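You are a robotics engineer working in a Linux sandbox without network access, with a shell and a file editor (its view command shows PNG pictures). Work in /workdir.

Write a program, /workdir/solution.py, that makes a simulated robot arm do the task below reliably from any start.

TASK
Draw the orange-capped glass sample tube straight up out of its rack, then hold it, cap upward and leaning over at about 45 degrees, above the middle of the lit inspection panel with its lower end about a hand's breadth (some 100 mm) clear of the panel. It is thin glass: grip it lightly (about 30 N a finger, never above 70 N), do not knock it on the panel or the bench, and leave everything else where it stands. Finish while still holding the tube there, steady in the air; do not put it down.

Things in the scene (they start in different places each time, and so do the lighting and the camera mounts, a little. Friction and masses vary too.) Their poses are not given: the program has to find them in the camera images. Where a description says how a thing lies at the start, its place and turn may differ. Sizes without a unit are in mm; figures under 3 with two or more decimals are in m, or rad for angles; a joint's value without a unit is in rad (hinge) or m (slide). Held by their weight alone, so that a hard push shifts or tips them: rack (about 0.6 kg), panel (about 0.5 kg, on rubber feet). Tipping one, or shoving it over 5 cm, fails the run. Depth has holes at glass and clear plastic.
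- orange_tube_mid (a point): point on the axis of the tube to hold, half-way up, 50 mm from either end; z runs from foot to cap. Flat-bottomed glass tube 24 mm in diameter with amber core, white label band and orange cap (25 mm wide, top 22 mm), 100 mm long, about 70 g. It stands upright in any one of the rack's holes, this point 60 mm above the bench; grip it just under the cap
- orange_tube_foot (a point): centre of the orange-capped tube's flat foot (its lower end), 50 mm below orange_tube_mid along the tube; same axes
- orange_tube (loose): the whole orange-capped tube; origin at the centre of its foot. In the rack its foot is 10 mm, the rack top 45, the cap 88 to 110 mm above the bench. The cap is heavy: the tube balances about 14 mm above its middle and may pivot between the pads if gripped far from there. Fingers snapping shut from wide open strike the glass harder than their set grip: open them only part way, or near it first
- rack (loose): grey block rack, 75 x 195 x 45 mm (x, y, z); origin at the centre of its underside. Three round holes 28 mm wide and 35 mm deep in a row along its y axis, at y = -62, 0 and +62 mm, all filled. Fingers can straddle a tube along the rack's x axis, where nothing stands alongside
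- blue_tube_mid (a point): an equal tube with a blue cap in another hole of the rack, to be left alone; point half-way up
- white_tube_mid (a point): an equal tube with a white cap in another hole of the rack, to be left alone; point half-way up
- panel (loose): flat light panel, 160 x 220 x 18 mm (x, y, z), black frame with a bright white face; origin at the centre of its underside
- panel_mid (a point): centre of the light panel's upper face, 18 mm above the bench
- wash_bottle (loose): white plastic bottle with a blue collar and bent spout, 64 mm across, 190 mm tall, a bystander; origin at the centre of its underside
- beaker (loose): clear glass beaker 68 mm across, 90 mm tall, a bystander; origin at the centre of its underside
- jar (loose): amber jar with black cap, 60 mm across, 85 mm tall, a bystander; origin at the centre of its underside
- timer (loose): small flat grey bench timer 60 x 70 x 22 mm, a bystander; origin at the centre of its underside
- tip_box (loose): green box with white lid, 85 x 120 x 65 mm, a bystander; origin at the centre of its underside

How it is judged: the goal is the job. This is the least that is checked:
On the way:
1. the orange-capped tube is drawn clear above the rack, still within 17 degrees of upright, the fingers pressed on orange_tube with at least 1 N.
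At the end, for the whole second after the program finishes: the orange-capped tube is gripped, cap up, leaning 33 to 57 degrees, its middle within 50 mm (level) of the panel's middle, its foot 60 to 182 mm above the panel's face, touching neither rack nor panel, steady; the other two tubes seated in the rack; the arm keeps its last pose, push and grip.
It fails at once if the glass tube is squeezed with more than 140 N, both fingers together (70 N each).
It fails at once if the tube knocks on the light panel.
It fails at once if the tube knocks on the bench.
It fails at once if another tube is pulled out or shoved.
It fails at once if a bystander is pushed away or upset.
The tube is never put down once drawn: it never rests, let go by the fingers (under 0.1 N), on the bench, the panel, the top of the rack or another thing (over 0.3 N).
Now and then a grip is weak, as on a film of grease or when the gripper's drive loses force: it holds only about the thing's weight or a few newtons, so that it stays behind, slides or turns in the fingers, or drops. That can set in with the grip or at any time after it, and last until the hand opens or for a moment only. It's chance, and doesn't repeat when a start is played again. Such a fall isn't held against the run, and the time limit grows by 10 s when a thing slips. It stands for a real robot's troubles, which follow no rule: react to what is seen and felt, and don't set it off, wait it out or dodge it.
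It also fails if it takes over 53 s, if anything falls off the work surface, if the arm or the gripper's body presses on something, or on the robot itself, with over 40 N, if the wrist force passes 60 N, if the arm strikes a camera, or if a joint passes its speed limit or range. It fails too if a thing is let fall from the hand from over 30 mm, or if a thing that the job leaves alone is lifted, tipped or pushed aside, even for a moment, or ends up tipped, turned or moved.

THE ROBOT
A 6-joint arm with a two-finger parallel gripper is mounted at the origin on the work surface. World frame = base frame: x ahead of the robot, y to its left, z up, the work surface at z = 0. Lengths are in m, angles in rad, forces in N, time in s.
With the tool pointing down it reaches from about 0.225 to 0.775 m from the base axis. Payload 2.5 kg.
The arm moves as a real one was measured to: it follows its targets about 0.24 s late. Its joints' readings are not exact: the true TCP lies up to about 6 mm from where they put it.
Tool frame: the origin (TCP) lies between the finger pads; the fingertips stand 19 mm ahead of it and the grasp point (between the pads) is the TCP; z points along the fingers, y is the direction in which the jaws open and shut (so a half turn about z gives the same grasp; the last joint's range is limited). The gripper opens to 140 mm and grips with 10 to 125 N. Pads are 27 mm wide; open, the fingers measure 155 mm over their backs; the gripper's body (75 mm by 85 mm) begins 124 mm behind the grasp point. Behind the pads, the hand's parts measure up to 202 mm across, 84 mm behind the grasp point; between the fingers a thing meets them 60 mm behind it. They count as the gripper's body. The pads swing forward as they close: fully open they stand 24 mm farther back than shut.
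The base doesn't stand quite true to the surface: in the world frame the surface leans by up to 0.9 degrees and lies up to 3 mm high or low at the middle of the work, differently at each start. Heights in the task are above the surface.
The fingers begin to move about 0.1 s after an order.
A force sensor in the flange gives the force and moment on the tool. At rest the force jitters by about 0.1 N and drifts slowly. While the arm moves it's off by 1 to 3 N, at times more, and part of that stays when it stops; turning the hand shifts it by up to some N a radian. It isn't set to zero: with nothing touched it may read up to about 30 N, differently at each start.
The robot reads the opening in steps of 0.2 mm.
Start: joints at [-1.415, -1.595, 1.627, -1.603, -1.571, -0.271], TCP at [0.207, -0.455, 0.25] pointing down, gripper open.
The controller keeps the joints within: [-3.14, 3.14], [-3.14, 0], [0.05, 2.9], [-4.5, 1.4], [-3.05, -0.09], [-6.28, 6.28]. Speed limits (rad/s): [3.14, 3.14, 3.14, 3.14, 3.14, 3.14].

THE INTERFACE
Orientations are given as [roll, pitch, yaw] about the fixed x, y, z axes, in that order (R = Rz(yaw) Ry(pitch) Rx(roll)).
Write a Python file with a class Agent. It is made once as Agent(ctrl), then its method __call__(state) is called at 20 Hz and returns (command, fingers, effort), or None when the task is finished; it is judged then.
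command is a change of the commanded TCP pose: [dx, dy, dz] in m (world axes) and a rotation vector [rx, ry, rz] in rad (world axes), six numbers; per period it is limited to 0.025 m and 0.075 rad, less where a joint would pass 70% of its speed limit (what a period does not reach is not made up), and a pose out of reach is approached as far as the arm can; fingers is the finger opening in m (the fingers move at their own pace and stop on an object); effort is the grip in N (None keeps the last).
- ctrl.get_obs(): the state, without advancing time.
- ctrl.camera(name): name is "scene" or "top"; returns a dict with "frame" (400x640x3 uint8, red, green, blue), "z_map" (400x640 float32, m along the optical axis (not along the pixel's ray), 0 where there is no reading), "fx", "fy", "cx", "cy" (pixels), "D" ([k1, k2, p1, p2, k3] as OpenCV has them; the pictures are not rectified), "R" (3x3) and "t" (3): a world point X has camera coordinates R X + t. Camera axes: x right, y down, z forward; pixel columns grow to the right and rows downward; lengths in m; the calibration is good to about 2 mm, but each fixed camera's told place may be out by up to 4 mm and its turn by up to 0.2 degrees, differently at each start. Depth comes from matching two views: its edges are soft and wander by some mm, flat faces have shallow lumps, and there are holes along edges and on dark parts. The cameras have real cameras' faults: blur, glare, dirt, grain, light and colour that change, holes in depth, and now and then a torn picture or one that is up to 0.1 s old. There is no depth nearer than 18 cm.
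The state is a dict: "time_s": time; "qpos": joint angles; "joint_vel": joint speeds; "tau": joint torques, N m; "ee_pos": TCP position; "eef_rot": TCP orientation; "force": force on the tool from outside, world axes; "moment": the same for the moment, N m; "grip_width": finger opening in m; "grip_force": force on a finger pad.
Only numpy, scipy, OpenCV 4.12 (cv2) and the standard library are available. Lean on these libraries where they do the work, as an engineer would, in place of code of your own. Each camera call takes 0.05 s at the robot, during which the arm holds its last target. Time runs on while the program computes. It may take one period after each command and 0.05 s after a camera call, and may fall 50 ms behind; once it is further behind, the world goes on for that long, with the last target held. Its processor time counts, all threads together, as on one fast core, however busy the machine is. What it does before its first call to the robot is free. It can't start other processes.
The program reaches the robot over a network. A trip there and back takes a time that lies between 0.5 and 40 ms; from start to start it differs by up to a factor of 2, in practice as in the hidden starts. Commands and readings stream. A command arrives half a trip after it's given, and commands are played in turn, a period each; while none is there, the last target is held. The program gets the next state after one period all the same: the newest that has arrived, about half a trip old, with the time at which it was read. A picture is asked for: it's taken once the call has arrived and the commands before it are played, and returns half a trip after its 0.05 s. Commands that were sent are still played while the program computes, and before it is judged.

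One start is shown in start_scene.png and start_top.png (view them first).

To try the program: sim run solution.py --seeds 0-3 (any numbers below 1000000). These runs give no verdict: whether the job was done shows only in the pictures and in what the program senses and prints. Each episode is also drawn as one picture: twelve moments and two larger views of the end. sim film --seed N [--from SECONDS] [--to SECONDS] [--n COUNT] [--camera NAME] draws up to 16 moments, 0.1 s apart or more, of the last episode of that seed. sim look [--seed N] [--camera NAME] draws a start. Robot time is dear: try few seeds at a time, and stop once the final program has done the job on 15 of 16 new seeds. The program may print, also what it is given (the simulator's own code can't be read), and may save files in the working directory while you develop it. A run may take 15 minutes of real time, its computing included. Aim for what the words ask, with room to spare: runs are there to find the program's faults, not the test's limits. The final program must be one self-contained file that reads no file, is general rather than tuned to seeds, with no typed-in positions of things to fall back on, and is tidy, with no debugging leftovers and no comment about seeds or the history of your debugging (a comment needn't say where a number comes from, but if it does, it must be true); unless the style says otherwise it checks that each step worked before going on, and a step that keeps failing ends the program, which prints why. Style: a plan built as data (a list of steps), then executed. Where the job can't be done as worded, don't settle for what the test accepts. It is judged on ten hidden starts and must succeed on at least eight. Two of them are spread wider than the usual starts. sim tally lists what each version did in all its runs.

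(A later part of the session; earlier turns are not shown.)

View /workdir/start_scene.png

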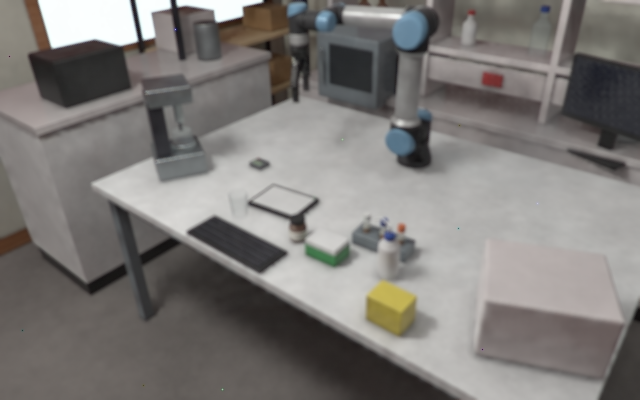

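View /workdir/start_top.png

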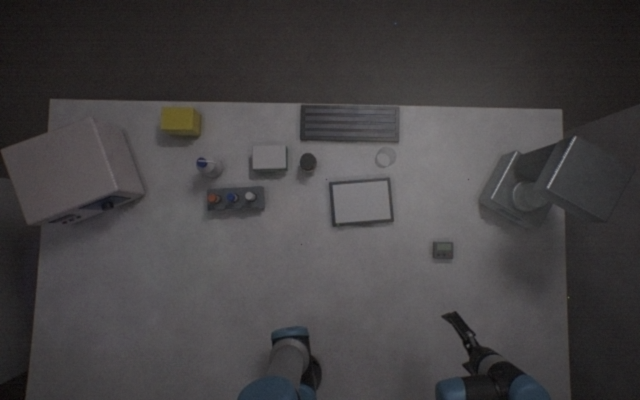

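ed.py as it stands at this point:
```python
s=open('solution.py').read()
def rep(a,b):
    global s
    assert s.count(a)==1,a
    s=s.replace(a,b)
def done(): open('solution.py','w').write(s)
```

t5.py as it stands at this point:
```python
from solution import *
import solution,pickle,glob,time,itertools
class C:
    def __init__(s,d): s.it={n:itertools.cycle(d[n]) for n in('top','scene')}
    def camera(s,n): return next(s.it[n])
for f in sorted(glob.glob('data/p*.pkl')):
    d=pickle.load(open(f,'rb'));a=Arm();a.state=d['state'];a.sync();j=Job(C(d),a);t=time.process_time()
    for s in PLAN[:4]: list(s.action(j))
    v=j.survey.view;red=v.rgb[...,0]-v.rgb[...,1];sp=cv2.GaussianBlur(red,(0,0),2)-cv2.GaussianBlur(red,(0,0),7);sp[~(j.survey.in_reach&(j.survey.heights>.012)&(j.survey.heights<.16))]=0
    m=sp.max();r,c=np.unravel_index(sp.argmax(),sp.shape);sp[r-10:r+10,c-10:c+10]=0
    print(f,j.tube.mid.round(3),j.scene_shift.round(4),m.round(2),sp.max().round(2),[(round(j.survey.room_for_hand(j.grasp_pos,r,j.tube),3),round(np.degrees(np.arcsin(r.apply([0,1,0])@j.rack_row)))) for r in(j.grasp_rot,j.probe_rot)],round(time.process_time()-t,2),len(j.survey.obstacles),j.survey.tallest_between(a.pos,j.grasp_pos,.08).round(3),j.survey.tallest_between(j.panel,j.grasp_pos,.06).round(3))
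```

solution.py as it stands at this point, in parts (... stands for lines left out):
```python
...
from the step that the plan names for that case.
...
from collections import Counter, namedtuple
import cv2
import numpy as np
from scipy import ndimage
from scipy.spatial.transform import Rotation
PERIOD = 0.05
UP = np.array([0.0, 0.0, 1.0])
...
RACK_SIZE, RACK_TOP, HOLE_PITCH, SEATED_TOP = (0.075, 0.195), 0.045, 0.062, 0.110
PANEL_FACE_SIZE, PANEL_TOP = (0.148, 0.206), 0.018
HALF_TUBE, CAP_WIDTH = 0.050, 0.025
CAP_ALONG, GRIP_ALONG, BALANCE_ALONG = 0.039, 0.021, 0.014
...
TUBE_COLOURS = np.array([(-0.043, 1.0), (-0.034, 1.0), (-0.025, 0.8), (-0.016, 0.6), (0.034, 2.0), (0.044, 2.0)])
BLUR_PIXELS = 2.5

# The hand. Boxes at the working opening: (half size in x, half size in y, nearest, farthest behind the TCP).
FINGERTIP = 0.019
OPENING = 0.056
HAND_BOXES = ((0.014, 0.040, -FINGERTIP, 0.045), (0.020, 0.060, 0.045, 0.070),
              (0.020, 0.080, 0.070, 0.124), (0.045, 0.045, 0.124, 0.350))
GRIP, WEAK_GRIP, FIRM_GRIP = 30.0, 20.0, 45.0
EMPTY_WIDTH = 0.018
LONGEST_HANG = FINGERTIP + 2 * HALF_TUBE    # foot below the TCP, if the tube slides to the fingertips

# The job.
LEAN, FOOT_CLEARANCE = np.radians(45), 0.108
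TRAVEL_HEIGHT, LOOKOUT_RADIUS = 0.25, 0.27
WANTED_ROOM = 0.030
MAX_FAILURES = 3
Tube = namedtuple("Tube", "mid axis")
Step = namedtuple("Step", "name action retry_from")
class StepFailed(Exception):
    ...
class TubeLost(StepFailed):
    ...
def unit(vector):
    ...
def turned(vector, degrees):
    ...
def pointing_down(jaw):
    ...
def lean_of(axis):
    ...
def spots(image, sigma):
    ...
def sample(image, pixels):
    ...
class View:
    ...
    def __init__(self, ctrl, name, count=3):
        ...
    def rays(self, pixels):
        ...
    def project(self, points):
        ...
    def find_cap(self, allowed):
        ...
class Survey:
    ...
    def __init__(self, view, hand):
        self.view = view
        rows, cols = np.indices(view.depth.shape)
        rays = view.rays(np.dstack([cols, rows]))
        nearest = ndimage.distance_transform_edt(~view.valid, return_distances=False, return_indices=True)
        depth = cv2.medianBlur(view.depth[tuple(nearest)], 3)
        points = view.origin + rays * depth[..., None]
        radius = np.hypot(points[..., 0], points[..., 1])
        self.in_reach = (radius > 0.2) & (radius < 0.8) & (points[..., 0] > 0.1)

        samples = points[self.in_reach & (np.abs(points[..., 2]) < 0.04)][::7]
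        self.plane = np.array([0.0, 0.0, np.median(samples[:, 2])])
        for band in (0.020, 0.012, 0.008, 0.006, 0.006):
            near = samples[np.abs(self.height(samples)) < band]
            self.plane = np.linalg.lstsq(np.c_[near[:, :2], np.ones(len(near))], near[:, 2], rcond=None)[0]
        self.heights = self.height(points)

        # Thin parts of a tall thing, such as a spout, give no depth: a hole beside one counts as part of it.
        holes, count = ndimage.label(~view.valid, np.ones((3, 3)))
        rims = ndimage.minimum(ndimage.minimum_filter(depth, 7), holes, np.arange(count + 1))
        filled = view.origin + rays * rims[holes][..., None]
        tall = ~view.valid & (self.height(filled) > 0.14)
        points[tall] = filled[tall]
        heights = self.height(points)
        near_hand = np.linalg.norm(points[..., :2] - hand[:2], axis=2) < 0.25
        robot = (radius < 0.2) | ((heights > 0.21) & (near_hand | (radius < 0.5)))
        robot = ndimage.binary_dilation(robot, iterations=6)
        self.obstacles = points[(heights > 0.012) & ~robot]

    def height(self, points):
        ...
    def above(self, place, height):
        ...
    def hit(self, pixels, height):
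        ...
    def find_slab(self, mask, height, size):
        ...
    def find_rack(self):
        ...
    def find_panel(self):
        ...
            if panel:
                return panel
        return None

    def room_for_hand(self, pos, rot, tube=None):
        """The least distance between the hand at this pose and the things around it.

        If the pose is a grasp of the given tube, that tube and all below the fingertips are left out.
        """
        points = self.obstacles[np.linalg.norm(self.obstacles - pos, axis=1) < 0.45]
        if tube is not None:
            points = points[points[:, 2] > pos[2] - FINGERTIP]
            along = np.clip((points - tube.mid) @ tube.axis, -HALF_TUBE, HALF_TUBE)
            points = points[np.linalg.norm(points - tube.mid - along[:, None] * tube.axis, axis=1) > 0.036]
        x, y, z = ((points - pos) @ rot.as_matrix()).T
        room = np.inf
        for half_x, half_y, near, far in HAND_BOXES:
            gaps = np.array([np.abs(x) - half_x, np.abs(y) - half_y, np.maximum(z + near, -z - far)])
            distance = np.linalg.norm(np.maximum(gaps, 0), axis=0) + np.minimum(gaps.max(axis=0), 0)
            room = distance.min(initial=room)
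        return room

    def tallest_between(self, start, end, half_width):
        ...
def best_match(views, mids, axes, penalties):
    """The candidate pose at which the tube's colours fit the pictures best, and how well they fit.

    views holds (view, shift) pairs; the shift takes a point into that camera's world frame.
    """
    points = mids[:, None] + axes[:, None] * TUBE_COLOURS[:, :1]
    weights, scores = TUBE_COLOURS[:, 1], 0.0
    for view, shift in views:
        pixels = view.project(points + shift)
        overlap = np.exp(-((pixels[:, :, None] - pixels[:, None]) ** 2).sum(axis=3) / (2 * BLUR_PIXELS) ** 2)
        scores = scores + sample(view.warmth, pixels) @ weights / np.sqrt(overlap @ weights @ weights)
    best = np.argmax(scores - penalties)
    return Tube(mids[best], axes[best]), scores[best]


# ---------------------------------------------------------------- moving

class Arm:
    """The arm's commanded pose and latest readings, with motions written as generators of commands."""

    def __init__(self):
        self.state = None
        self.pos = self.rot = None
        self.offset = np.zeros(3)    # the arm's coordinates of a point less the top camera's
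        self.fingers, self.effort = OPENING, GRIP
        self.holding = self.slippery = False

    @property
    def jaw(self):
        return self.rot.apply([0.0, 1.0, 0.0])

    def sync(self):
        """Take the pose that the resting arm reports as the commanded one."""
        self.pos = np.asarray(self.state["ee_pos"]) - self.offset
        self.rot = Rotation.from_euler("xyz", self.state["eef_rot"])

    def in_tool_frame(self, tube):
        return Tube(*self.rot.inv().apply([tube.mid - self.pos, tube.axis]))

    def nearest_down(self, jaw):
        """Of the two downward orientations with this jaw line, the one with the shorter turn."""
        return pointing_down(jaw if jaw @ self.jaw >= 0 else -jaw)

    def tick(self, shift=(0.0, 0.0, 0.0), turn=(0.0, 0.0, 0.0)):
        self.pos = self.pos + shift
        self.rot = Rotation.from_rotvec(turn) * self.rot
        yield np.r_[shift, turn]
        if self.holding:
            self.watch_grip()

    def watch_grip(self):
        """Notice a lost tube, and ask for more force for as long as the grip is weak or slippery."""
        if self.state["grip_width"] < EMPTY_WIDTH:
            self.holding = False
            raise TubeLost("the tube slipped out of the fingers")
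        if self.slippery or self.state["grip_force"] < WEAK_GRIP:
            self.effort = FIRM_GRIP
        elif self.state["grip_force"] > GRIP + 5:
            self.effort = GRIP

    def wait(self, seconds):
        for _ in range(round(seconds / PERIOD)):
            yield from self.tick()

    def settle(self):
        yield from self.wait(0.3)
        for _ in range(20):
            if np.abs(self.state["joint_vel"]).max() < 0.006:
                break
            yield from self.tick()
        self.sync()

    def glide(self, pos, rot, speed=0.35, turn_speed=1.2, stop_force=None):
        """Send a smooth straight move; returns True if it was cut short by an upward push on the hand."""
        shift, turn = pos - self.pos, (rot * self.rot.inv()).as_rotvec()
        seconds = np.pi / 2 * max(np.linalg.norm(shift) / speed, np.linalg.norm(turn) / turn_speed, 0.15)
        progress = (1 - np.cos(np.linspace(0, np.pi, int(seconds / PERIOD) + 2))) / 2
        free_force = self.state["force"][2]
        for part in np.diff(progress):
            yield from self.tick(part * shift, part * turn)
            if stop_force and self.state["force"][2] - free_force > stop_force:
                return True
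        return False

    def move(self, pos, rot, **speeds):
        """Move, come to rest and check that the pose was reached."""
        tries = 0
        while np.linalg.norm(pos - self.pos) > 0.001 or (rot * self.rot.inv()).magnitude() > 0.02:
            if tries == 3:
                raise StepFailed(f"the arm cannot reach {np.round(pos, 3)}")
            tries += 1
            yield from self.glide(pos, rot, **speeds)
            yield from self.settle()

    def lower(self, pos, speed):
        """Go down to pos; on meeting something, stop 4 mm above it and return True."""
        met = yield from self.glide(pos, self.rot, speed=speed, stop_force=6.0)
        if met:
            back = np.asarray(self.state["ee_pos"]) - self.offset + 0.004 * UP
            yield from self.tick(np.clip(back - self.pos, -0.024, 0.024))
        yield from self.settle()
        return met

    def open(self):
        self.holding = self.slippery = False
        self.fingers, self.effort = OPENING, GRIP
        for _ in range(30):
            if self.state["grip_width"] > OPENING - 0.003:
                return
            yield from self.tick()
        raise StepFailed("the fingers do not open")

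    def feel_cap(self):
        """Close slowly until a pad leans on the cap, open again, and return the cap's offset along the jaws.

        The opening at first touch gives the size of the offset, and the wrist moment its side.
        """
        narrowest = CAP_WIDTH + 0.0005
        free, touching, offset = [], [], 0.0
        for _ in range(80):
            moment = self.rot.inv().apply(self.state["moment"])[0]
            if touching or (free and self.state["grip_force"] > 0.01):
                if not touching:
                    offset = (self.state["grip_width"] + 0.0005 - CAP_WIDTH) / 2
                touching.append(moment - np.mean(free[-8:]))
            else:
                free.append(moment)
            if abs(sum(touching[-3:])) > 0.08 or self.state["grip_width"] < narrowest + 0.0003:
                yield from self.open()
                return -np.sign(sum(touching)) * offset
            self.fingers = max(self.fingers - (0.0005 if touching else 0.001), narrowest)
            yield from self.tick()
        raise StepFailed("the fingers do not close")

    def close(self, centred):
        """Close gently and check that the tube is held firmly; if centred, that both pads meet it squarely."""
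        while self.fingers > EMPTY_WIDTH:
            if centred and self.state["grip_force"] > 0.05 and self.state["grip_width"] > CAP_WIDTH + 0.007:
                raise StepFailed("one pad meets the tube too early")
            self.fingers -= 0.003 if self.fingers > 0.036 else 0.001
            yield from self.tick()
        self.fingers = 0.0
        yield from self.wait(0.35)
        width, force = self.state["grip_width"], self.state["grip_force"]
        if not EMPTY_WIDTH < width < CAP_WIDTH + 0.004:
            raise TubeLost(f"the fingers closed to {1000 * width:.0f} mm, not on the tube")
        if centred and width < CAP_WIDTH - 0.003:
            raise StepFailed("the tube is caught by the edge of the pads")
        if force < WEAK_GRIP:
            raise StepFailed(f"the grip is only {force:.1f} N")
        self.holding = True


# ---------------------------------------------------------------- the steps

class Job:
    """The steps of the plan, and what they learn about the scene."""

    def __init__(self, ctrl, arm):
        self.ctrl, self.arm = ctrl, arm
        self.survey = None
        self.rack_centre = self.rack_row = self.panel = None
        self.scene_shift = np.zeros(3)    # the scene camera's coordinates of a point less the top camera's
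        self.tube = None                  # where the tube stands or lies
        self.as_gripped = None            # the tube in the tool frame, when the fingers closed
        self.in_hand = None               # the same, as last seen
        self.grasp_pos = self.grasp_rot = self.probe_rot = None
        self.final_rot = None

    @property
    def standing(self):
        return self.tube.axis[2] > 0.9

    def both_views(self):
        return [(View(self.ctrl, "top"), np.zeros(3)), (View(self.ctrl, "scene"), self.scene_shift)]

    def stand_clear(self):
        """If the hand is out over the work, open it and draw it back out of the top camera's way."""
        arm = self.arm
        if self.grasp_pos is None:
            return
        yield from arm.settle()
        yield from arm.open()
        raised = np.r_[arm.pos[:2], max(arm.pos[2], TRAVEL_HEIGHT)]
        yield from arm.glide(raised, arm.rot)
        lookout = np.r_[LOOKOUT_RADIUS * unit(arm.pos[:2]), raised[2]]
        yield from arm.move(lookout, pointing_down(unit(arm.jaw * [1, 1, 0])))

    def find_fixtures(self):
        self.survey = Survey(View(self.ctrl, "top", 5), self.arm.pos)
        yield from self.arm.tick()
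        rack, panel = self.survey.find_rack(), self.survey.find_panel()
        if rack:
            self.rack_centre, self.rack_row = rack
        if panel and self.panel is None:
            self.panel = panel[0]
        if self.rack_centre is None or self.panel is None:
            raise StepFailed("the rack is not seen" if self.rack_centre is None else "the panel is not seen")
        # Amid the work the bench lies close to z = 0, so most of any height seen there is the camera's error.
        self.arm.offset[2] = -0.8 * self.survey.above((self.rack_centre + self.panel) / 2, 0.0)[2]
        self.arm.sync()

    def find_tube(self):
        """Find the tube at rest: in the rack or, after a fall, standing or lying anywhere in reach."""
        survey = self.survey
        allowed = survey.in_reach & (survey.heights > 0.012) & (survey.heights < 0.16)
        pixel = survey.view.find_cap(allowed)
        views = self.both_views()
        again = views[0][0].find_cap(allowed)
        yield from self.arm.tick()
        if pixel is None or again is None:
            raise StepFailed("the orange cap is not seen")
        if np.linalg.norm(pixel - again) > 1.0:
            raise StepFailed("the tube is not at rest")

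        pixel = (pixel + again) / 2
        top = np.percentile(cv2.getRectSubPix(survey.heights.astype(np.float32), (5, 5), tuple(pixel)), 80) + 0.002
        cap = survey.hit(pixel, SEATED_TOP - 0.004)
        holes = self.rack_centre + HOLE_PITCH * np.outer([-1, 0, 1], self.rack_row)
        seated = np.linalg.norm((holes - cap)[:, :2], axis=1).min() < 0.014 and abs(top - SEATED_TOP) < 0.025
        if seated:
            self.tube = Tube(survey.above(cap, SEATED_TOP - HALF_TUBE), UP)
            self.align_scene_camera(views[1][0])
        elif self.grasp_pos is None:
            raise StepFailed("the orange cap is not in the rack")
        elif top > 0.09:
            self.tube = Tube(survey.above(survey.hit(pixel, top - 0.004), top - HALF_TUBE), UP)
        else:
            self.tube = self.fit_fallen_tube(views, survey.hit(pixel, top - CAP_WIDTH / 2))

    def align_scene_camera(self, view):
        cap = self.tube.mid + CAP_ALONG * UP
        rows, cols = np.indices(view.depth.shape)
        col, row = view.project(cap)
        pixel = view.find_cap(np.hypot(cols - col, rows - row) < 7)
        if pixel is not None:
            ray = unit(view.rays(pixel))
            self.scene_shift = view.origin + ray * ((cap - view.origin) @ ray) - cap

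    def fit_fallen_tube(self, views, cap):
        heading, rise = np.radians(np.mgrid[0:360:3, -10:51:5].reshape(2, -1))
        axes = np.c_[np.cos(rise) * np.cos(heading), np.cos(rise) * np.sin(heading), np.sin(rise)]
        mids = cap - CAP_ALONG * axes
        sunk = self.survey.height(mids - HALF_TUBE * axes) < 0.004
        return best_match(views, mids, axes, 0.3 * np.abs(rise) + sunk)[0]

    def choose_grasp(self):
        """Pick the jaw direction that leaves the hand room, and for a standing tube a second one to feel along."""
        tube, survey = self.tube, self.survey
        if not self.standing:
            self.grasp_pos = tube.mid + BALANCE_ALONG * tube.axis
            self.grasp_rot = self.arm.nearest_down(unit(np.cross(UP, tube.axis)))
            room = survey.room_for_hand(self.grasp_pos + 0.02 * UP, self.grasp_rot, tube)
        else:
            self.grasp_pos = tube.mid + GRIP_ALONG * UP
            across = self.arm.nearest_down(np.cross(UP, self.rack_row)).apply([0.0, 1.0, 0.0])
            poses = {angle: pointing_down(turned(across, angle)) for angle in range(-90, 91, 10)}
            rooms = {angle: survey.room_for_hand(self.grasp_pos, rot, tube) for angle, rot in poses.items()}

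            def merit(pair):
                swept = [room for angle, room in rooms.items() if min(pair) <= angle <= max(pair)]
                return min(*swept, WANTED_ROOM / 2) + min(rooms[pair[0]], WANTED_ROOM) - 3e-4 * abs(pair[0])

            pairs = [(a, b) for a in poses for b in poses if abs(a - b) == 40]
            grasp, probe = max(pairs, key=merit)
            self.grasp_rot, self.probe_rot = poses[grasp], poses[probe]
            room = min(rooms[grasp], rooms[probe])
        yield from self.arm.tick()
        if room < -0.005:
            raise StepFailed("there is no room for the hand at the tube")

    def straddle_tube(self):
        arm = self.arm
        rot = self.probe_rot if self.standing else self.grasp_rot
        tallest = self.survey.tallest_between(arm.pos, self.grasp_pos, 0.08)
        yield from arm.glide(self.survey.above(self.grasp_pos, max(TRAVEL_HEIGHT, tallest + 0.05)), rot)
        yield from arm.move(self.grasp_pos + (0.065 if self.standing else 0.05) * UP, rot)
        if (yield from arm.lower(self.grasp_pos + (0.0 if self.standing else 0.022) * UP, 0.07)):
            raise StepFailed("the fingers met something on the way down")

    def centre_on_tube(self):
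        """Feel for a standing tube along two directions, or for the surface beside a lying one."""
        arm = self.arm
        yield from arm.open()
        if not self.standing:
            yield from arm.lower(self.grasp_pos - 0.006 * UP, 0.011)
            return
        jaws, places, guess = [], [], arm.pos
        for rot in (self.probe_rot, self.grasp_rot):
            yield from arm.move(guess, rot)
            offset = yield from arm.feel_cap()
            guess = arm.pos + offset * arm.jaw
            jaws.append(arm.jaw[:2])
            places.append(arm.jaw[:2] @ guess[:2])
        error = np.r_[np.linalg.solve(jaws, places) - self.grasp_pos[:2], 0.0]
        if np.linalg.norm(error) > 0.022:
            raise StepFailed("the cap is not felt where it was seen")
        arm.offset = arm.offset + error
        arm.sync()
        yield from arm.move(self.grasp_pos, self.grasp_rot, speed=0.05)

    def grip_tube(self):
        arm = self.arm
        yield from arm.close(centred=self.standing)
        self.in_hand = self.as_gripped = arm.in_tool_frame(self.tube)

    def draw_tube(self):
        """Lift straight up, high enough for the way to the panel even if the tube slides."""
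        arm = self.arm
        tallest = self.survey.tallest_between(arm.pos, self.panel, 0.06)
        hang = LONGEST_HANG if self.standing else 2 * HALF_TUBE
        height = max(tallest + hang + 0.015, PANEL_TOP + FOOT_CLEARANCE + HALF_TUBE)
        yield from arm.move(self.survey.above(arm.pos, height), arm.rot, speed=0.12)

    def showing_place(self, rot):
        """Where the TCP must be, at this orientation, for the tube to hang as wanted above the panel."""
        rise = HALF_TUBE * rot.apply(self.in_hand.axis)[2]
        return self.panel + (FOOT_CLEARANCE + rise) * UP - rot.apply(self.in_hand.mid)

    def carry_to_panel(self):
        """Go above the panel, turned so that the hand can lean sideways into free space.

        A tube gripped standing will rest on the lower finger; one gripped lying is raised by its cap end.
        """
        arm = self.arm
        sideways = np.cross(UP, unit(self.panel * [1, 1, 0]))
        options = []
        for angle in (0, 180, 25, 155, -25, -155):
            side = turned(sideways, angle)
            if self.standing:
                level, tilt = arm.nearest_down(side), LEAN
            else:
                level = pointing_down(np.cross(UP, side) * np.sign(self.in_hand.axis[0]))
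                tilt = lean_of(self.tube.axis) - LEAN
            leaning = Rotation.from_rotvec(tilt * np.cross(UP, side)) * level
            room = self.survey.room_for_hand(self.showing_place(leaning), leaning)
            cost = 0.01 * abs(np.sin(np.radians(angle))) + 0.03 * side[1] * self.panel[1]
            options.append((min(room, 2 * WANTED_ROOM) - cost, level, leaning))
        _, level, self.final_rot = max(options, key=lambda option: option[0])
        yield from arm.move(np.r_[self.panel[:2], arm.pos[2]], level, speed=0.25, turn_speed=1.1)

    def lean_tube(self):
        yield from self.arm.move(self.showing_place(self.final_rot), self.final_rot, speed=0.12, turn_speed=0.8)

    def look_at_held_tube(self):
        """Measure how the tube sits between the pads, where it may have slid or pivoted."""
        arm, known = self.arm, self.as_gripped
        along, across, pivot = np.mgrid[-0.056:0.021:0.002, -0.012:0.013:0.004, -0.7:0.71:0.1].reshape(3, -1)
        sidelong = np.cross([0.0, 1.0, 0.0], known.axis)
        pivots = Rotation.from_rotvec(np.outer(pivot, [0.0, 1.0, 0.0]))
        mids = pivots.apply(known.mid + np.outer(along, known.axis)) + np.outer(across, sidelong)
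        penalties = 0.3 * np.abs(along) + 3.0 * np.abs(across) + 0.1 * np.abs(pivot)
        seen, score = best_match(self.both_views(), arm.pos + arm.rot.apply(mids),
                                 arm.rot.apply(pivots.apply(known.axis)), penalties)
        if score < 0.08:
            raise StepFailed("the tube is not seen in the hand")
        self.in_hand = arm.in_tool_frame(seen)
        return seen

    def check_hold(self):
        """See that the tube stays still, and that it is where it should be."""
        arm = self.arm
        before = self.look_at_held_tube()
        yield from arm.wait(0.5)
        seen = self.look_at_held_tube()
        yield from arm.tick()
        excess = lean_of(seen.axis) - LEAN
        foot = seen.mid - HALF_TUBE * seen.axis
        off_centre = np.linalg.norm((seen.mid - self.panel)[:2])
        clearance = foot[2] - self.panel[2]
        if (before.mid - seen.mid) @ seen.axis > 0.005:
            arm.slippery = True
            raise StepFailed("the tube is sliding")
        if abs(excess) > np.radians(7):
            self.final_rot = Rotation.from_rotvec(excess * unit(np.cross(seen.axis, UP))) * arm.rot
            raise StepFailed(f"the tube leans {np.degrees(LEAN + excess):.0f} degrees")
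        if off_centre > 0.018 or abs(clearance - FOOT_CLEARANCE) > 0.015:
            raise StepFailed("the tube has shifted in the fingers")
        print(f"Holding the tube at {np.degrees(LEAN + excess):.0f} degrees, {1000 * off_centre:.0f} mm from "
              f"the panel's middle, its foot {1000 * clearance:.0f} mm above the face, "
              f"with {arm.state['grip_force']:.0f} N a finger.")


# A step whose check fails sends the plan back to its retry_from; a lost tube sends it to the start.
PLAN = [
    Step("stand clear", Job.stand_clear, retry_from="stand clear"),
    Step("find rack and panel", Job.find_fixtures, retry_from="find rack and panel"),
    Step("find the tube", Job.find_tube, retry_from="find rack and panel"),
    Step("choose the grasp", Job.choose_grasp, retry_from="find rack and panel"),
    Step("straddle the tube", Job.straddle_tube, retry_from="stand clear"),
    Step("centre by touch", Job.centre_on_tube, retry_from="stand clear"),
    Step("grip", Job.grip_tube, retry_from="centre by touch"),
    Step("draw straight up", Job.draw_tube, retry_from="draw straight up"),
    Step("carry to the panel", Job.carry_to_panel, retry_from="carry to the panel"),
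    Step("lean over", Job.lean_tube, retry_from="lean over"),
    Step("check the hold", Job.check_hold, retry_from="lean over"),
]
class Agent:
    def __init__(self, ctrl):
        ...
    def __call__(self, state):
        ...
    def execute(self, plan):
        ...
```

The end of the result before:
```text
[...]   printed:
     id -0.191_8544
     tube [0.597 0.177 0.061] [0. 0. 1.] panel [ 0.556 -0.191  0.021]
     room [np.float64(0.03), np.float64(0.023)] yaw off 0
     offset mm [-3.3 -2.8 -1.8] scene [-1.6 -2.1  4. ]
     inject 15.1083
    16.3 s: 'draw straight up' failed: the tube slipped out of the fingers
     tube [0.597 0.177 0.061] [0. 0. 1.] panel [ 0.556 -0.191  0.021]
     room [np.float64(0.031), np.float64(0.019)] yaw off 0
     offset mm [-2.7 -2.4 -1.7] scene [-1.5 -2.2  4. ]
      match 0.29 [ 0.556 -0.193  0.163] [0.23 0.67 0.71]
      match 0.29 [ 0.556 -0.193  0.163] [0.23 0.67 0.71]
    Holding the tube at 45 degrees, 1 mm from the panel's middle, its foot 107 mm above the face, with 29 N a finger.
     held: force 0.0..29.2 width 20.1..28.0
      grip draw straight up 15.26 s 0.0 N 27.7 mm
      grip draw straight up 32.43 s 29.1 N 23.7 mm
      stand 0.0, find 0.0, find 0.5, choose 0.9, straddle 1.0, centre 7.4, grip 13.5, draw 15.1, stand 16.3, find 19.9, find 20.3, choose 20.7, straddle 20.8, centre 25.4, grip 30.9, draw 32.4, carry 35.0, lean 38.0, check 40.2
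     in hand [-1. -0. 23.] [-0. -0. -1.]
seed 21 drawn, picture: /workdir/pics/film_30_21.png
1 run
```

```bash
cd /workdir; python3 - <<'E'
from ed import *
rep("30.0, 20.0, 45.0","30.0, 25.0, 45.0")
rep('self.state["grip_force"] > GRIP + 5','self.state["grip_force"] > FIRM_GRIP - 4')
rep('''"""Close gently and check that the tube is held firmly; if centred, that both pads meet it squarely."""''','''"""Close gently and check that the tube is between the pads; if centred, that they meet it squarely."""''')
rep('''width, force = self.state["grip_width"], self.state["grip_force"]''','''width = self.state["grip_width"]''')
rep('''        if force < WEAK_GRIP:
            raise StepFailed(f"the grip is only {force:.1f} N")
        self.holding = True
''','')
rep('''        yield from arm.close(centred=self.standing)
        self.in_hand = self.as_gripped = arm.in_tool_frame(self.tube)
''','''        yield from arm.open()
        yield from arm.close(centred=self.standing)
        self.in_hand = self.as_gripped = arm.in_tool_frame(self.tube)

    def check_grip(self):
        arm = self.arm
        yield from arm.tick()
        if arm.state["grip_force"] < WEAK_GRIP:
            raise StepFailed(f"the grip is only {arm.state['grip_force']:.1f} N")
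        arm.holding = True
''')
rep('''    Step("draw straight up"''','''    Step("check the grip", Job.check_grip, retry_from="grip"),
    Step("draw straight up"''')
rep('''        If the pose is a grasp of the given tube, that tube and all below the fingertips are left out.
''','''        For a grasp of the given tube, that tube and all below the fingertips are left out,
        and the hand's way down is taken in.
''')
rep('''            gaps = np.array([np.abs(x) - half_x, np.abs(y) - half_y, np.maximum(z + near, -z - far)])
''','''            gap_z = np.maximum(z + near, -z - far) if tube is None else z + near
            gaps = np.array([np.abs(x) - half_x, np.abs(y) - half_y, gap_z])
''')
rep('''        self.heights = self.height(points)
''','''        self.places, self.heights = points[..., :2].copy(), self.height(points)
''')
rep('''        pixel = survey.view.find_cap(allowed)
''','''        if self.grasp_pos is None:
            allowed &= np.linalg.norm(survey.places - self.rack_centre[:2], axis=2) < RACK_SIZE[1] / 2
        pixel = survey.view.find_cap(allowed)
''')
rep('''> 1.0:
            raise''','''> 1.0:
            yield from self.arm.wait(1.0)
            raise''')
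rep("< 0.06:","< 0.05:")
done()
E
cat solution.py; awk 'length>120' solution.py; python3 t5.py
```

```text
"""Draw the orange-capped tube from its rack and hold it, leaning, above the light panel.

The job is the list PLAN at the end of this file. Each step is a generator that yields one
arm command per period and raises StepFailed when its check fails; the Agent then goes on
from the step that the plan names for that case.

Positions are in the world frame as the top camera sees it. The arm's offset from that frame
is found from the height of the bench and by touching the cap.
"""
from collections import Counter, namedtuple

import cv2
import numpy as np
from scipy import ndimage
from scipy.spatial.transform import Rotation

PERIOD = 0.05
UP = np.array([0.0, 0.0, 1.0])

# The things. Distances along the tube count from its middle towards the cap.
RACK_SIZE, RACK_TOP, HOLE_PITCH, SEATED_TOP = (0.075, 0.195), 0.045, 0.062, 0.110
PANEL_FACE_SIZE, PANEL_TOP = (0.148, 0.206), 0.018
HALF_TUBE, CAP_WIDTH = 0.050, 0.025
CAP_ALONG, GRIP_ALONG, BALANCE_ALONG = 0.039, 0.021, 0.014
# How warm the tube looks, as (distance along it, weight): the amber core, then the cap.
TUBE_COLOURS = np.array([(-0.043, 1.0), (-0.034, 1.0), (-0.025, 0.8), (-0.016, 0.6), (0.034, 2.0), (0.044, 2.0)])
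BLUR_PIXELS = 2.5

# The hand. Boxes at the working opening: (half size in x, half size in y, nearest, farthest behind the TCP).
FINGERTIP = 0.019
OPENING = 0.056
HAND_BOXES = ((0.014, 0.040, -FINGERTIP, 0.045), (0.020, 0.060, 0.045, 0.070),
              (0.020, 0.080, 0.070, 0.124), (0.045, 0.045, 0.124, 0.350))
GRIP, WEAK_GRIP, FIRM_GRIP = 30.0, 25.0, 45.0
EMPTY_WIDTH = 0.018
LONGEST_HANG = FINGERTIP + 2 * HALF_TUBE    # foot below the TCP, if the tube slides to the fingertips

# The job.
LEAN, FOOT_CLEARANCE = np.radians(45), 0.108
TRAVEL_HEIGHT, LOOKOUT_RADIUS = 0.25, 0.27
WANTED_ROOM = 0.030
MAX_FAILURES = 3

Tube = namedtuple("Tube", "mid axis")
Step = namedtuple("Step", "name action retry_from")


class StepFailed(Exception):
    """A step's check did not pass."""


class TubeLost(StepFailed):
    """The tube has left the fingers."""


def unit(vector):
    return vector / np.linalg.norm(vector)


def turned(vector, degrees):
    """The vector turned about the vertical."""
    return Rotation.from_euler("z", degrees, degrees=True).apply(vector)


def pointing_down(jaw):
    """The orientation with the fingers down and the jaws along the given level direction."""
    return Rotation.from_matrix(np.c_[np.cross(UP, jaw), jaw, -UP])


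def lean_of(axis):
    return np.arccos(np.clip(axis[2], -1, 1))


# ---------------------------------------------------------------- seeing

def spots(image, sigma):
    """The image smoothed over sigma pixels, less its local background."""
    return cv2.GaussianBlur(image, (0, 0), sigma) - cv2.GaussianBlur(image, (0, 0), 7.0)


def sample(image, pixels):
    """The image's values at (column, row) pixels."""
    return ndimage.map_coordinates(image, [pixels[..., 1], pixels[..., 0]], order=1, mode="nearest")


class View:
    """Several pictures from one camera, merged by their median, and that camera's geometry."""

    def __init__(self, ctrl, name, count=3):
        shots = [ctrl.camera(name) for _ in range(count)]
        cam = shots[0]
        self.K = np.array([[cam["fx"], 0, cam["cx"]], [0, cam["fy"], cam["cy"]], [0, 0, 1.0]])
        self.D, self.R, self.t = (np.asarray(cam[key], float) for key in ("D", "R", "t"))
        self.origin = -self.R.T @ self.t

        depths = np.sort([shot["z_map"] for shot in shots], axis=0)
        readings = (depths > 0).sum(axis=0)
        self.depth = np.take_along_axis(depths, (count - 1 - readings // 2)[None], axis=0)[0]
        self.valid = 2 * readings > count

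        # Colours are scaled so that the bench within the arm's reach is (1, 1, 1).
        rgb = np.sort([shot["frame"] for shot in shots], axis=0)[count // 2].astype(np.float32)
        bench = self.project(np.mgrid[0.25:0.75:20j, -0.45:0.45:30j, 0:0:1j].reshape(3, -1).T)
        self.rgb = rgb / np.float32([np.median(sample(rgb[..., c], bench)) for c in range(3)])
        self.warmth = spots(self.rgb[..., 0] - self.rgb[..., 2], 1.0)

    def rays(self, pixels):
        """World directions through (column, row) pixels, scaled to unit depth."""
        pixels = np.asarray(pixels, float)
        flat = cv2.undistortPoints(pixels.reshape(-1, 1, 2), self.K, self.D).reshape(-1, 2)
        return (np.c_[flat, np.ones(len(flat))] @ self.R).reshape(*pixels.shape[:-1], 3)

    def project(self, points):
        pixels, _ = cv2.projectPoints(points.reshape(-1, 3), cv2.Rodrigues(self.R)[0], self.t, self.K, self.D)
        return pixels.reshape(*points.shape[:-1], 2)

    def find_cap(self, allowed):
        """The pixel at the centre of the most orange cap-sized spot among the allowed pixels, or None."""
        redness = self.rgb[..., 0] - self.rgb[..., 1]
        scores = spots(redness, 2.0) * allowed
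        row, col = np.unravel_index(scores.argmax(), scores.shape)
        if scores[row, col] < 0.05:
            return None
        patch = cv2.getRectSubPix(cv2.GaussianBlur(redness, (0, 0), 1.0), (15, 15), (float(col), float(row)))
        weights = np.clip(patch - (patch.max() + np.median(patch)) / 2, 0, None)
        return np.array([col, row]) - 7 + ndimage.center_of_mass(weights)[::-1]


class Survey:
    """The bench as the top camera sees it: its plane, and the height of all that stands on it."""

    def __init__(self, view, hand):
        self.view = view
        rows, cols = np.indices(view.depth.shape)
        rays = view.rays(np.dstack([cols, rows]))
        nearest = ndimage.distance_transform_edt(~view.valid, return_distances=False, return_indices=True)
        depth = cv2.medianBlur(view.depth[tuple(nearest)], 3)
        points = view.origin + rays * depth[..., None]
        radius = np.hypot(points[..., 0], points[..., 1])
        self.in_reach = (radius > 0.2) & (radius < 0.8) & (points[..., 0] > 0.1)

        samples = points[self.in_reach & (np.abs(points[..., 2]) < 0.04)][::7]
        self.plane = np.array([0.0, 0.0, np.median(samples[:, 2])])
        for band in (0.020, 0.012, 0.008, 0.006, 0.006):
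            near = samples[np.abs(self.height(samples)) < band]
            self.plane = np.linalg.lstsq(np.c_[near[:, :2], np.ones(len(near))], near[:, 2], rcond=None)[0]
        self.places, self.heights = points[..., :2].copy(), self.height(points)

        # Thin parts of a tall thing, such as a spout, give no depth: a hole beside one counts as part of it.
        holes, count = ndimage.label(~view.valid, np.ones((3, 3)))
        rims = ndimage.minimum(ndimage.minimum_filter(depth, 7), holes, np.arange(count + 1))
        filled = view.origin + rays * rims[holes][..., None]
        tall = ~view.valid & (self.height(filled) > 0.14)
        points[tall] = filled[tall]
        heights = self.height(points)
        near_hand = np.linalg.norm(points[..., :2] - hand[:2], axis=2) < 0.25
        robot = (radius < 0.2) | ((heights > 0.21) & (near_hand | (radius < 0.5)))
        robot = ndimage.binary_dilation(robot, iterations=6)
        self.obstacles = points[(heights > 0.012) & ~robot]

    def height(self, points):
        return points[..., 2] - points[..., :2] @ self.plane[:2] - self.plane[2]

    def above(self, place, height):
        """The point at this height above the bench, over the given place."""
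        return np.array([place[0], place[1], np.dot(place[:2], self.plane[:2]) + self.plane[2] + height])

    def hit(self, pixels, height):
        """Where the rays through the pixels pass the given height."""
        origin, rays = self.view.origin, self.view.rays(pixels)
        descent = self.height(origin + rays) - self.height(origin)
        return origin + rays * ((height - self.height(origin)) / descent)[..., None]

    def find_slab(self, mask, height, size):
        """Centre and long direction of the patch of the mask that best fits a rectangle, or None."""
        labels, _ = ndimage.label(ndimage.binary_opening(mask, iterations=2))
        best, best_error = None, 0.05
        for index, box in enumerate(ndimage.find_objects(labels), 1):
            rows, cols = np.nonzero(labels[box] == index)
            outline = self.hit(np.c_[cols + box[1].start, rows + box[0].start], height)[:, :2]
            centre, sides, angle = cv2.minAreaRect(outline.astype(np.float32))
            error = np.abs(np.sort(sides) - size).sum()
            if error < best_error:
                direction = turned([1.0, 0, 0], angle + (90 if sides[1] > sides[0] else 0))
                best, best_error = (self.above(centre, height), direction), error
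        return best

    def find_rack(self):
        for top in (0.13, 0.056):    # the lower band parts the rack from a taller thing beside it
            mask = (self.heights > 0.032) & (self.heights < top)
            rack = self.find_slab(ndimage.binary_fill_holes(mask), RACK_TOP, RACK_SIZE)
            if rack:
                return rack
        return None

    def find_panel(self):
        low = (self.heights > 0.009) & (self.heights < 0.030)
        brightness = self.view.rgb.mean(axis=2)
        for least in (0.6, 0.8, 0.4):    # glare or shade moves the level between frame and face
            panel = self.find_slab(low & (brightness > least), PANEL_TOP, PANEL_FACE_SIZE)
            if panel:
                return panel
        return None

    def room_for_hand(self, pos, rot, tube=None):
        """The least distance between the hand at this pose and the things around it.

        For a grasp of the given tube, that tube and all below the fingertips are left out,
        and the hand's way down is taken in.
        """
        points = self.obstacles[np.linalg.norm(self.obstacles - pos, axis=1) < 0.45]
        if tube is not None:
            points = points[points[:, 2] > pos[2] - FINGERTIP]
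            along = np.clip((points - tube.mid) @ tube.axis, -HALF_TUBE, HALF_TUBE)
            points = points[np.linalg.norm(points - tube.mid - along[:, None] * tube.axis, axis=1) > 0.036]
        x, y, z = ((points - pos) @ rot.as_matrix()).T
        room = np.inf
        for half_x, half_y, near, far in HAND_BOXES:
            gap_z = np.maximum(z + near, -z - far) if tube is None else z + near
            gaps = np.array([np.abs(x) - half_x, np.abs(y) - half_y, gap_z])
            distance = np.linalg.norm(np.maximum(gaps, 0), axis=0) + np.minimum(gaps.max(axis=0), 0)
            room = distance.min(initial=room)
        return room

    def tallest_between(self, start, end, half_width):
        """The greatest height in a strip from start to end."""
        offsets, path = self.obstacles[:, :2] - start[:2], (end - start)[:2]
        along = np.clip(offsets @ path / max(path @ path, 1e-9), 0, 1)
        inside = np.linalg.norm(offsets - along[:, None] * path, axis=1) < half_width
        return self.height(self.obstacles[inside]).max(initial=0.0)


def best_match(views, mids, axes, penalties):
    """The candidate pose at which the tube's colours fit the pictures best, and how well they fit.

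    views holds (view, shift) pairs; the shift takes a point into that camera's world frame.
    """
    points = mids[:, None] + axes[:, None] * TUBE_COLOURS[:, :1]
    weights, scores = TUBE_COLOURS[:, 1], 0.0
    for view, shift in views:
        pixels = view.project(points + shift)
        overlap = np.exp(-((pixels[:, :, None] - pixels[:, None]) ** 2).sum(axis=3) / (2 * BLUR_PIXELS) ** 2)
        scores = scores + sample(view.warmth, pixels) @ weights / np.sqrt(overlap @ weights @ weights)
    best = np.argmax(scores - penalties)
    return Tube(mids[best], axes[best]), scores[best]


# ---------------------------------------------------------------- moving

class Arm:
    """The arm's commanded pose and latest readings, with motions written as generators of commands."""

    def __init__(self):
        self.state = None
        self.pos = self.rot = None
        self.offset = np.zeros(3)    # the arm's coordinates of a point less the top camera's
        self.fingers, self.effort = OPENING, GRIP
        self.holding = self.slippery = False

    @property
    def jaw(self):
        return self.rot.apply([0.0, 1.0, 0.0])

    def sync(self):
        """Take the pose that the resting arm reports as the commanded one."""
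        self.pos = np.asarray(self.state["ee_pos"]) - self.offset
        self.rot = Rotation.from_euler("xyz", self.state["eef_rot"])

    def in_tool_frame(self, tube):
        return Tube(*self.rot.inv().apply([tube.mid - self.pos, tube.axis]))

    def nearest_down(self, jaw):
        """Of the two downward orientations with this jaw line, the one with the shorter turn."""
        return pointing_down(jaw if jaw @ self.jaw >= 0 else -jaw)

    def tick(self, shift=(0.0, 0.0, 0.0), turn=(0.0, 0.0, 0.0)):
        self.pos = self.pos + shift
        self.rot = Rotation.from_rotvec(turn) * self.rot
        yield np.r_[shift, turn]
        if self.holding:
            self.watch_grip()

    def watch_grip(self):
        """Notice a lost tube, and ask for more force for as long as the grip is weak or slippery."""
        if self.state["grip_width"] < EMPTY_WIDTH:
            self.holding = False
            raise TubeLost("the tube slipped out of the fingers")
        if self.slippery or self.state["grip_force"] < WEAK_GRIP:
            self.effort = FIRM_GRIP
        elif self.state["grip_force"] > FIRM_GRIP - 4:
            self.effort = GRIP

    def wait(self, seconds):
        for _ in range(round(seconds / PERIOD)):
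            yield from self.tick()

    def settle(self):
        yield from self.wait(0.3)
        for _ in range(20):
            if np.abs(self.state["joint_vel"]).max() < 0.006:
                break
            yield from self.tick()
        self.sync()

    def glide(self, pos, rot, speed=0.35, turn_speed=1.2, stop_force=None):
        """Send a smooth straight move; returns True if it was cut short by an upward push on the hand."""
        shift, turn = pos - self.pos, (rot * self.rot.inv()).as_rotvec()
        seconds = np.pi / 2 * max(np.linalg.norm(shift) / speed, np.linalg.norm(turn) / turn_speed, 0.15)
        progress = (1 - np.cos(np.linspace(0, np.pi, int(seconds / PERIOD) + 2))) / 2
        free_force = self.state["force"][2]
        for part in np.diff(progress):
            yield from self.tick(part * shift, part * turn)
            if stop_force and self.state["force"][2] - free_force > stop_force:
                return True
        return False

    def move(self, pos, rot, **speeds):
        """Move, come to rest and check that the pose was reached."""
        tries = 0
        while np.linalg.norm(pos - self.pos) > 0.001 or (rot * self.rot.inv()).magnitude() > 0.02:
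            if tries == 3:
                raise StepFailed(f"the arm cannot reach {np.round(pos, 3)}")
            tries += 1
            yield from self.glide(pos, rot, **speeds)
            yield from self.settle()

    def lower(self, pos, speed):
< truncated lines 328-391 >
...ck_centre = self.rack_row = self.panel = None
        self.scene_shift = np.zeros(3)    # the scene camera's coordinates of a point less the top camera's
        self.tube = None                  # where the tube stands or lies
        self.as_gripped = None            # the tube in the tool frame, when the fingers closed
        self.in_hand = None               # the same, as last seen
        self.grasp_pos = self.grasp_rot = self.probe_rot = None
        self.final_rot = None

    @property
    def standing(self):
        return self.tube.axis[2] > 0.9

    def both_views(self):
        return [(View(self.ctrl, "top"), np.zeros(3)), (View(self.ctrl, "scene"), self.scene_shift)]

    def stand_clear(self):
        """If the hand is out over the work, open it and draw it back out of the top camera's way."""
        arm = self.arm
        if self.grasp_pos is None:
            return
        yield from arm.settle()
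        yield from arm.open()
        raised = np.r_[arm.pos[:2], max(arm.pos[2], TRAVEL_HEIGHT)]
        yield from arm.glide(raised, arm.rot)
        lookout = np.r_[LOOKOUT_RADIUS * unit(arm.pos[:2]), raised[2]]
        yield from arm.move(lookout, pointing_down(unit(arm.jaw * [1, 1, 0])))

    def find_fixtures(self):
        self.survey = Survey(View(self.ctrl, "top", 5), self.arm.pos)
        yield from self.arm.tick()
        rack, panel = self.survey.find_rack(), self.survey.find_panel()
        if rack:
            self.rack_centre, self.rack_row = rack
        if panel and self.panel is None:
            self.panel = panel[0]
        if self.rack_centre is None or self.panel is None:
            raise StepFailed("the rack is not seen" if self.rack_centre is None else "the panel is not seen")
        # Amid the work the bench lies close to z = 0, so most of any height seen there is the camera's error.
        self.arm.offset[2] = -0.8 * self.survey.above((self.rack_centre + self.panel) / 2, 0.0)[2]
        self.arm.sync()

    def find_tube(self):
        """Find the tube at rest: in the rack or, after a fall, standing or lying anywhere in reach."""
        survey = self.survey
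        allowed = survey.in_reach & (survey.heights > 0.012) & (survey.heights < 0.16)
        if self.grasp_pos is None:
            allowed &= np.linalg.norm(survey.places - self.rack_centre[:2], axis=2) < RACK_SIZE[1] / 2
        pixel = survey.view.find_cap(allowed)
        views = self.both_views()
        again = views[0][0].find_cap(allowed)
        yield from self.arm.tick()
        if pixel is None or again is None:
            raise StepFailed("the orange cap is not seen")
        if np.linalg.norm(pixel - again) > 1.0:
            yield from self.arm.wait(1.0)
            raise StepFailed("the tube is not at rest")

        pixel = (pixel + again) / 2
        top = np.percentile(cv2.getRectSubPix(survey.heights.astype(np.float32), (5, 5), tuple(pixel)), 80) + 0.002
        cap = survey.hit(pixel, SEATED_TOP - 0.004)
        holes = self.rack_centre + HOLE_PITCH * np.outer([-1, 0, 1], self.rack_row)
        seated = np.linalg.norm((holes - cap)[:, :2], axis=1).min() < 0.014 and abs(top - SEATED_TOP) < 0.025
        if seated:
            self.tube = Tube(survey.above(cap, SEATED_TOP - HALF_TUBE), UP)
            self.align_scene_camera(views[1][0])
        elif self.grasp_pos is None:
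            raise StepFailed("the orange cap is not in the rack")
        elif top > 0.09:
            self.tube = Tube(survey.above(survey.hit(pixel, top - 0.004), top - HALF_TUBE), UP)
        else:
            self.tube = self.fit_fallen_tube(views, survey.hit(pixel, top - CAP_WIDTH / 2))

    def align_scene_camera(self, view):
        cap = self.tube.mid + CAP_ALONG * UP
        rows, cols = np.indices(view.depth.shape)
        col, row = view.project(cap)
        pixel = view.find_cap(np.hypot(cols - col, rows - row) < 7)
        if pixel is not None:
            ray = unit(view.rays(pixel))
            self.scene_shift = view.origin + ray * ((cap - view.origin) @ ray) - cap

    def fit_fallen_tube(self, views, cap):
        heading, rise = np.radians(np.mgrid[0:360:3, -10:51:5].reshape(2, -1))
        axes = np.c_[np.cos(rise) * np.cos(heading), np.cos(rise) * np.sin(heading), np.sin(rise)]
        mids = cap - CAP_ALONG * axes
        sunk = self.survey.height(mids - HALF_TUBE * axes) < 0.004
        return best_match(views, mids, axes, 0.3 * np.abs(rise) + sunk)[0]

    def choose_grasp(self):
        """Pick the jaw direction that leaves the hand room, and for a standing tube a second one to feel along."""
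        tube, survey = self.tube, self.survey
        if not self.standing:
            self.grasp_pos = tube.mid + BALANCE_ALONG * tube.axis
            self.grasp_rot = self.arm.nearest_down(unit(np.cross(UP, tube.axis)))
            room = survey.room_for_hand(self.grasp_pos + 0.02 * UP, self.grasp_rot, tube)
        else:
            self.grasp_pos = tube.mid + GRIP_ALONG * UP
            across = self.arm.nearest_down(np.cross(UP, self.rack_row)).apply([0.0, 1.0, 0.0])
            poses = {angle: pointing_down(turned(across, angle)) for angle in range(-90, 91, 10)}
            rooms = {angle: survey.room_for_hand(self.grasp_pos, rot, tube) for angle, rot in poses.items()}

            def merit(pair):
                swept = [room for angle, room in rooms.items() if min(pair) <= angle <= max(pair)]
                return min(*swept, WANTED_ROOM / 2) + min(rooms[pair[0]], WANTED_ROOM) - 3e-4 * abs(pair[0])

            pairs = [(a, b) for a in poses for b in poses if abs(a - b) == 40]
            grasp, probe = max(pairs, key=merit)
            self.grasp_rot, self.probe_rot = poses[grasp], poses[probe]
            room = min(rooms[grasp], rooms[probe])
        yield from self.arm.tick()
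        if room < -0.005:
            raise StepFailed("there is no room for the hand at the tube")

    def straddle_tube(self):
        arm = self.arm
        rot = self.probe_rot if self.standing else self.grasp_rot
        tallest = self.survey.tallest_between(arm.pos, self.grasp_pos, 0.08)
        yield from arm.glide(self.survey.above(self.grasp_pos, max(TRAVEL_HEIGHT, tallest + 0.05)), rot)
        yield from arm.move(self.grasp_pos + (0.065 if self.standing else 0.05) * UP, rot)
        if (yield from arm.lower(self.grasp_pos + (0.0 if self.standing else 0.022) * UP, 0.07)):
            raise StepFailed("the fingers met something on the way down")

    def centre_on_tube(self):
        """Feel for a standing tube along two directions, or for the surface beside a lying one."""
        arm = self.arm
        yield from arm.open()
        if not self.standing:
            yield from arm.lower(self.grasp_pos - 0.006 * UP, 0.011)
            return
        jaws, places, guess = [], [], arm.pos
        for rot in (self.probe_rot, self.grasp_rot):
            yield from arm.move(guess, rot)
            offset = yield from arm.feel_cap()
            guess = arm.pos + offset * arm.jaw
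            jaws.append(arm.jaw[:2])
            places.append(arm.jaw[:2] @ guess[:2])
        error = np.r_[np.linalg.solve(jaws, places) - self.grasp_pos[:2], 0.0]
        if np.linalg.norm(error) > 0.022:
            raise StepFailed("the cap is not felt where it was seen")
        arm.offset = arm.offset + error
        arm.sync()
        yield from arm.move(self.grasp_pos, self.grasp_rot, speed=0.05)

    def grip_tube(self):
        arm = self.arm
        yield from arm.open()
        yield from arm.close(centred=self.standing)
        self.in_hand = self.as_gripped = arm.in_tool_frame(self.tube)

    def check_grip(self):
        arm = self.arm
        yield from arm.tick()
        if arm.state["grip_force"] < WEAK_GRIP:
            raise StepFailed(f"the grip is only {arm.state['grip_force']:.1f} N")
        arm.holding = True

    def draw_tube(self):
        """Lift straight up, high enough for the way to the panel even if the tube slides."""
        arm = self.arm
        tallest = self.survey.tallest_between(arm.pos, self.panel, 0.06)
        hang = LONGEST_HANG if self.standing else 2 * HALF_TUBE
        height = max(tallest + hang + 0.015, PANEL_TOP + FOOT_CLEARANCE + HALF_TUBE)
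        yield from arm.move(self.survey.above(arm.pos, height), arm.rot, speed=0.12)

    def showing_place(self, rot):
        """Where the TCP must be, at this orientation, for the tube to hang as wanted above the panel."""
        rise = HALF_TUBE * rot.apply(self.in_hand.axis)[2]
        return self.panel + (FOOT_CLEARANCE + rise) * UP - rot.apply(self.in_hand.mid)

    def carry_to_panel(self):
        """Go above the panel, turned so that the hand can lean sideways into free space.

        A tube gripped standing will rest on the lower finger; one gripped lying is raised by its cap end.
        """
        arm = self.arm
        sideways = np.cross(UP, unit(self.panel * [1, 1, 0]))
        options = []
        for angle in (0, 180, 25, 155, -25, -155):
            side = turned(sideways, angle)
            if self.standing:
                level, tilt = arm.nearest_down(side), LEAN
            else:
                level = pointing_down(np.cross(UP, side) * np.sign(self.in_hand.axis[0]))
                tilt = lean_of(self.tube.axis) - LEAN
            leaning = Rotation.from_rotvec(tilt * np.cross(UP, side)) * level
            room = self.survey.room_for_hand(self.showing_place(leaning), leaning)
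            cost = 0.01 * abs(np.sin(np.radians(angle))) + 0.03 * side[1] * self.panel[1]
            options.append((min(room, 2 * WANTED_ROOM) - cost, level, leaning))
        _, level, self.final_rot = max(options, key=lambda option: option[0])
        yield from arm.move(np.r_[self.panel[:2], arm.pos[2]], level, speed=0.25, turn_speed=1.1)

    def lean_tube(self):
        yield from self.arm.move(self.showing_place(self.final_rot), self.final_rot, speed=0.12, turn_speed=0.8)

    def look_at_held_tube(self):
        """Measure how the tube sits between the pads, where it may have slid or pivoted."""
        arm, known = self.arm, self.as_gripped
        along, across, pivot = np.mgrid[-0.056:0.021:0.002, -0.012:0.013:0.004, -0.7:0.71:0.1].reshape(3, -1)
        sidelong = np.cross([0.0, 1.0, 0.0], known.axis)
        pivots = Rotation.from_rotvec(np.outer(pivot, [0.0, 1.0, 0.0]))
        mids = pivots.apply(known.mid + np.outer(along, known.axis)) + np.outer(across, sidelong)
        penalties = 0.3 * np.abs(along) + 3.0 * np.abs(across) + 0.1 * np.abs(pivot)
        seen, score = best_match(self.both_views(), arm.pos + arm.rot.apply(mids),
                                 arm.rot.apply(pivots.apply(known.axis)), penalties)
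        if score < 0.08:
            raise StepFailed("the tube is not seen in the hand")
        self.in_hand = arm.in_tool_frame(seen)
        return seen

    def check_hold(self):
        """See that the tube stays still, and that it is where it should be."""
        arm = self.arm
        before = self.look_at_held_tube()
        yield from arm.wait(0.5)
        seen = self.look_at_held_tube()
        yield from arm.tick()
        excess = lean_of(seen.axis) - LEAN
        foot = seen.mid - HALF_TUBE * seen.axis
        off_centre = np.linalg.norm((seen.mid - self.panel)[:2])
        clearance = foot[2] - self.panel[2]
        if (before.mid - seen.mid) @ seen.axis > 0.005:
            arm.slippery = True
            raise StepFailed("the tube is sliding")
        if abs(excess) > np.radians(7):
            self.final_rot = Rotation.from_rotvec(excess * unit(np.cross(seen.axis, UP))) * arm.rot
            raise StepFailed(f"the tube leans {np.degrees(LEAN + excess):.0f} degrees")
        if off_centre > 0.018 or abs(clearance - FOOT_CLEARANCE) > 0.015:
            raise StepFailed("the tube has shifted in the fingers")
        print(f"Holding the tube at {np.degrees(LEAN + excess):.0f} degrees, {1000 * off_centre:.0f} mm from "
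              f"the panel's middle, its foot {1000 * clearance:.0f} mm above the face, "
              f"with {arm.state['grip_force']:.0f} N a finger.")


# A step whose check fails sends the plan back to its retry_from; a lost tube sends it to the start.
PLAN = [
    Step("stand clear", Job.stand_clear, retry_from="stand clear"),
    Step("find rack and panel", Job.find_fixtures, retry_from="find rack and panel"),
    Step("find the tube", Job.find_tube, retry_from="find rack and panel"),
    Step("choose the grasp", Job.choose_grasp, retry_from="find rack and panel"),
    Step("straddle the tube", Job.straddle_tube, retry_from="stand clear"),
    Step("centre by touch", Job.centre_on_tube, retry_from="stand clear"),
    Step("grip", Job.grip_tube, retry_from="centre by touch"),
    Step("check the grip", Job.check_grip, retry_from="grip"),
    Step("draw straight up", Job.draw_tube, retry_from="draw straight up"),
    Step("carry to the panel", Job.carry_to_panel, retry_from="carry to the panel"),
    Step("lean over", Job.lean_tube, retry_from="lean over"),
    Step("check the hold", Job.check_hold, retry_from="lean over"),
]


class Agent:
    def __init__(self, ctrl):
        self.arm = Arm()
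        self.job = Job(ctrl, self.arm)
        self.commands = self.execute(PLAN)

    def __call__(self, state):
        self.arm.state = state
        command = next(self.commands, None)
        return None if command is None else (command, self.arm.fingers, self.arm.effort)

    def execute(self, plan):
        names = [step.name for step in plan]
        failures = Counter()
        index = 0
        self.arm.sync()
        while index < len(plan):
            step = plan[index]
            try:
                yield from step.action(self.job)
                index += 1
            except StepFailed as why:
                failures[step.name] += 1
                print(f"{self.arm.state['time_s']:.1f} s: '{step.name}' failed: {why}")
                if failures[step.name] > MAX_FAILURES:
                    print(f"Giving up: '{step.name}' keeps failing.")
                    return
                index = 0 if isinstance(why, TubeLost) else names.index(step.retry_from)
data/p0.pkl [ 0.465 -0.293  0.058] [ 0.0016  0.0003 -0.0026] 0.21 0.05 [(np.float64(0.034), 0), (np.float64(0.019), 40)] 1.15 35980 0.107 0.107
data/p1.pkl [0.496 0.284 0.064] [-0.0023  0.0064 -0.0016] 0.2 0.04 [(np.float64(0.031), 0), (np.float64(0.018), 40)] 1.13 36557 0.109 0.108
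data/p2.pkl [0.435 0.266 0.067] [-0.0066  0.0015  0.0086] 0.16 0.05 [(np.float64(0.03), 0), (np.float64(0.017), 40)] 1.07 37805 0.106 0.106
data/p3.pkl [ 0.591 -0.349  0.063] [ 0.0062 -0.0039 -0.0025] 0.17 0.04 [(np.float64(0.024), 0), (np.float64(0.016), 40)] 1.13 36628 0.106 0.106
data/p4.pkl [0.612 0.107 0.057] [-0.0035 -0.0041  0.0087] 0.2 0.04 [(np.float64(0.027), 0), (np.float64(0.015), 40)] 1.06 35575 0.11 0.11
data/p5.pkl [ 0.575 -0.201  0.055] [ 0.0008 -0.0045  0.0046] 0.19 0.03 [(np.float64(0.035), 0), (np.float64(0.02), 40)] 1.07 36324 0.108 0.108
```

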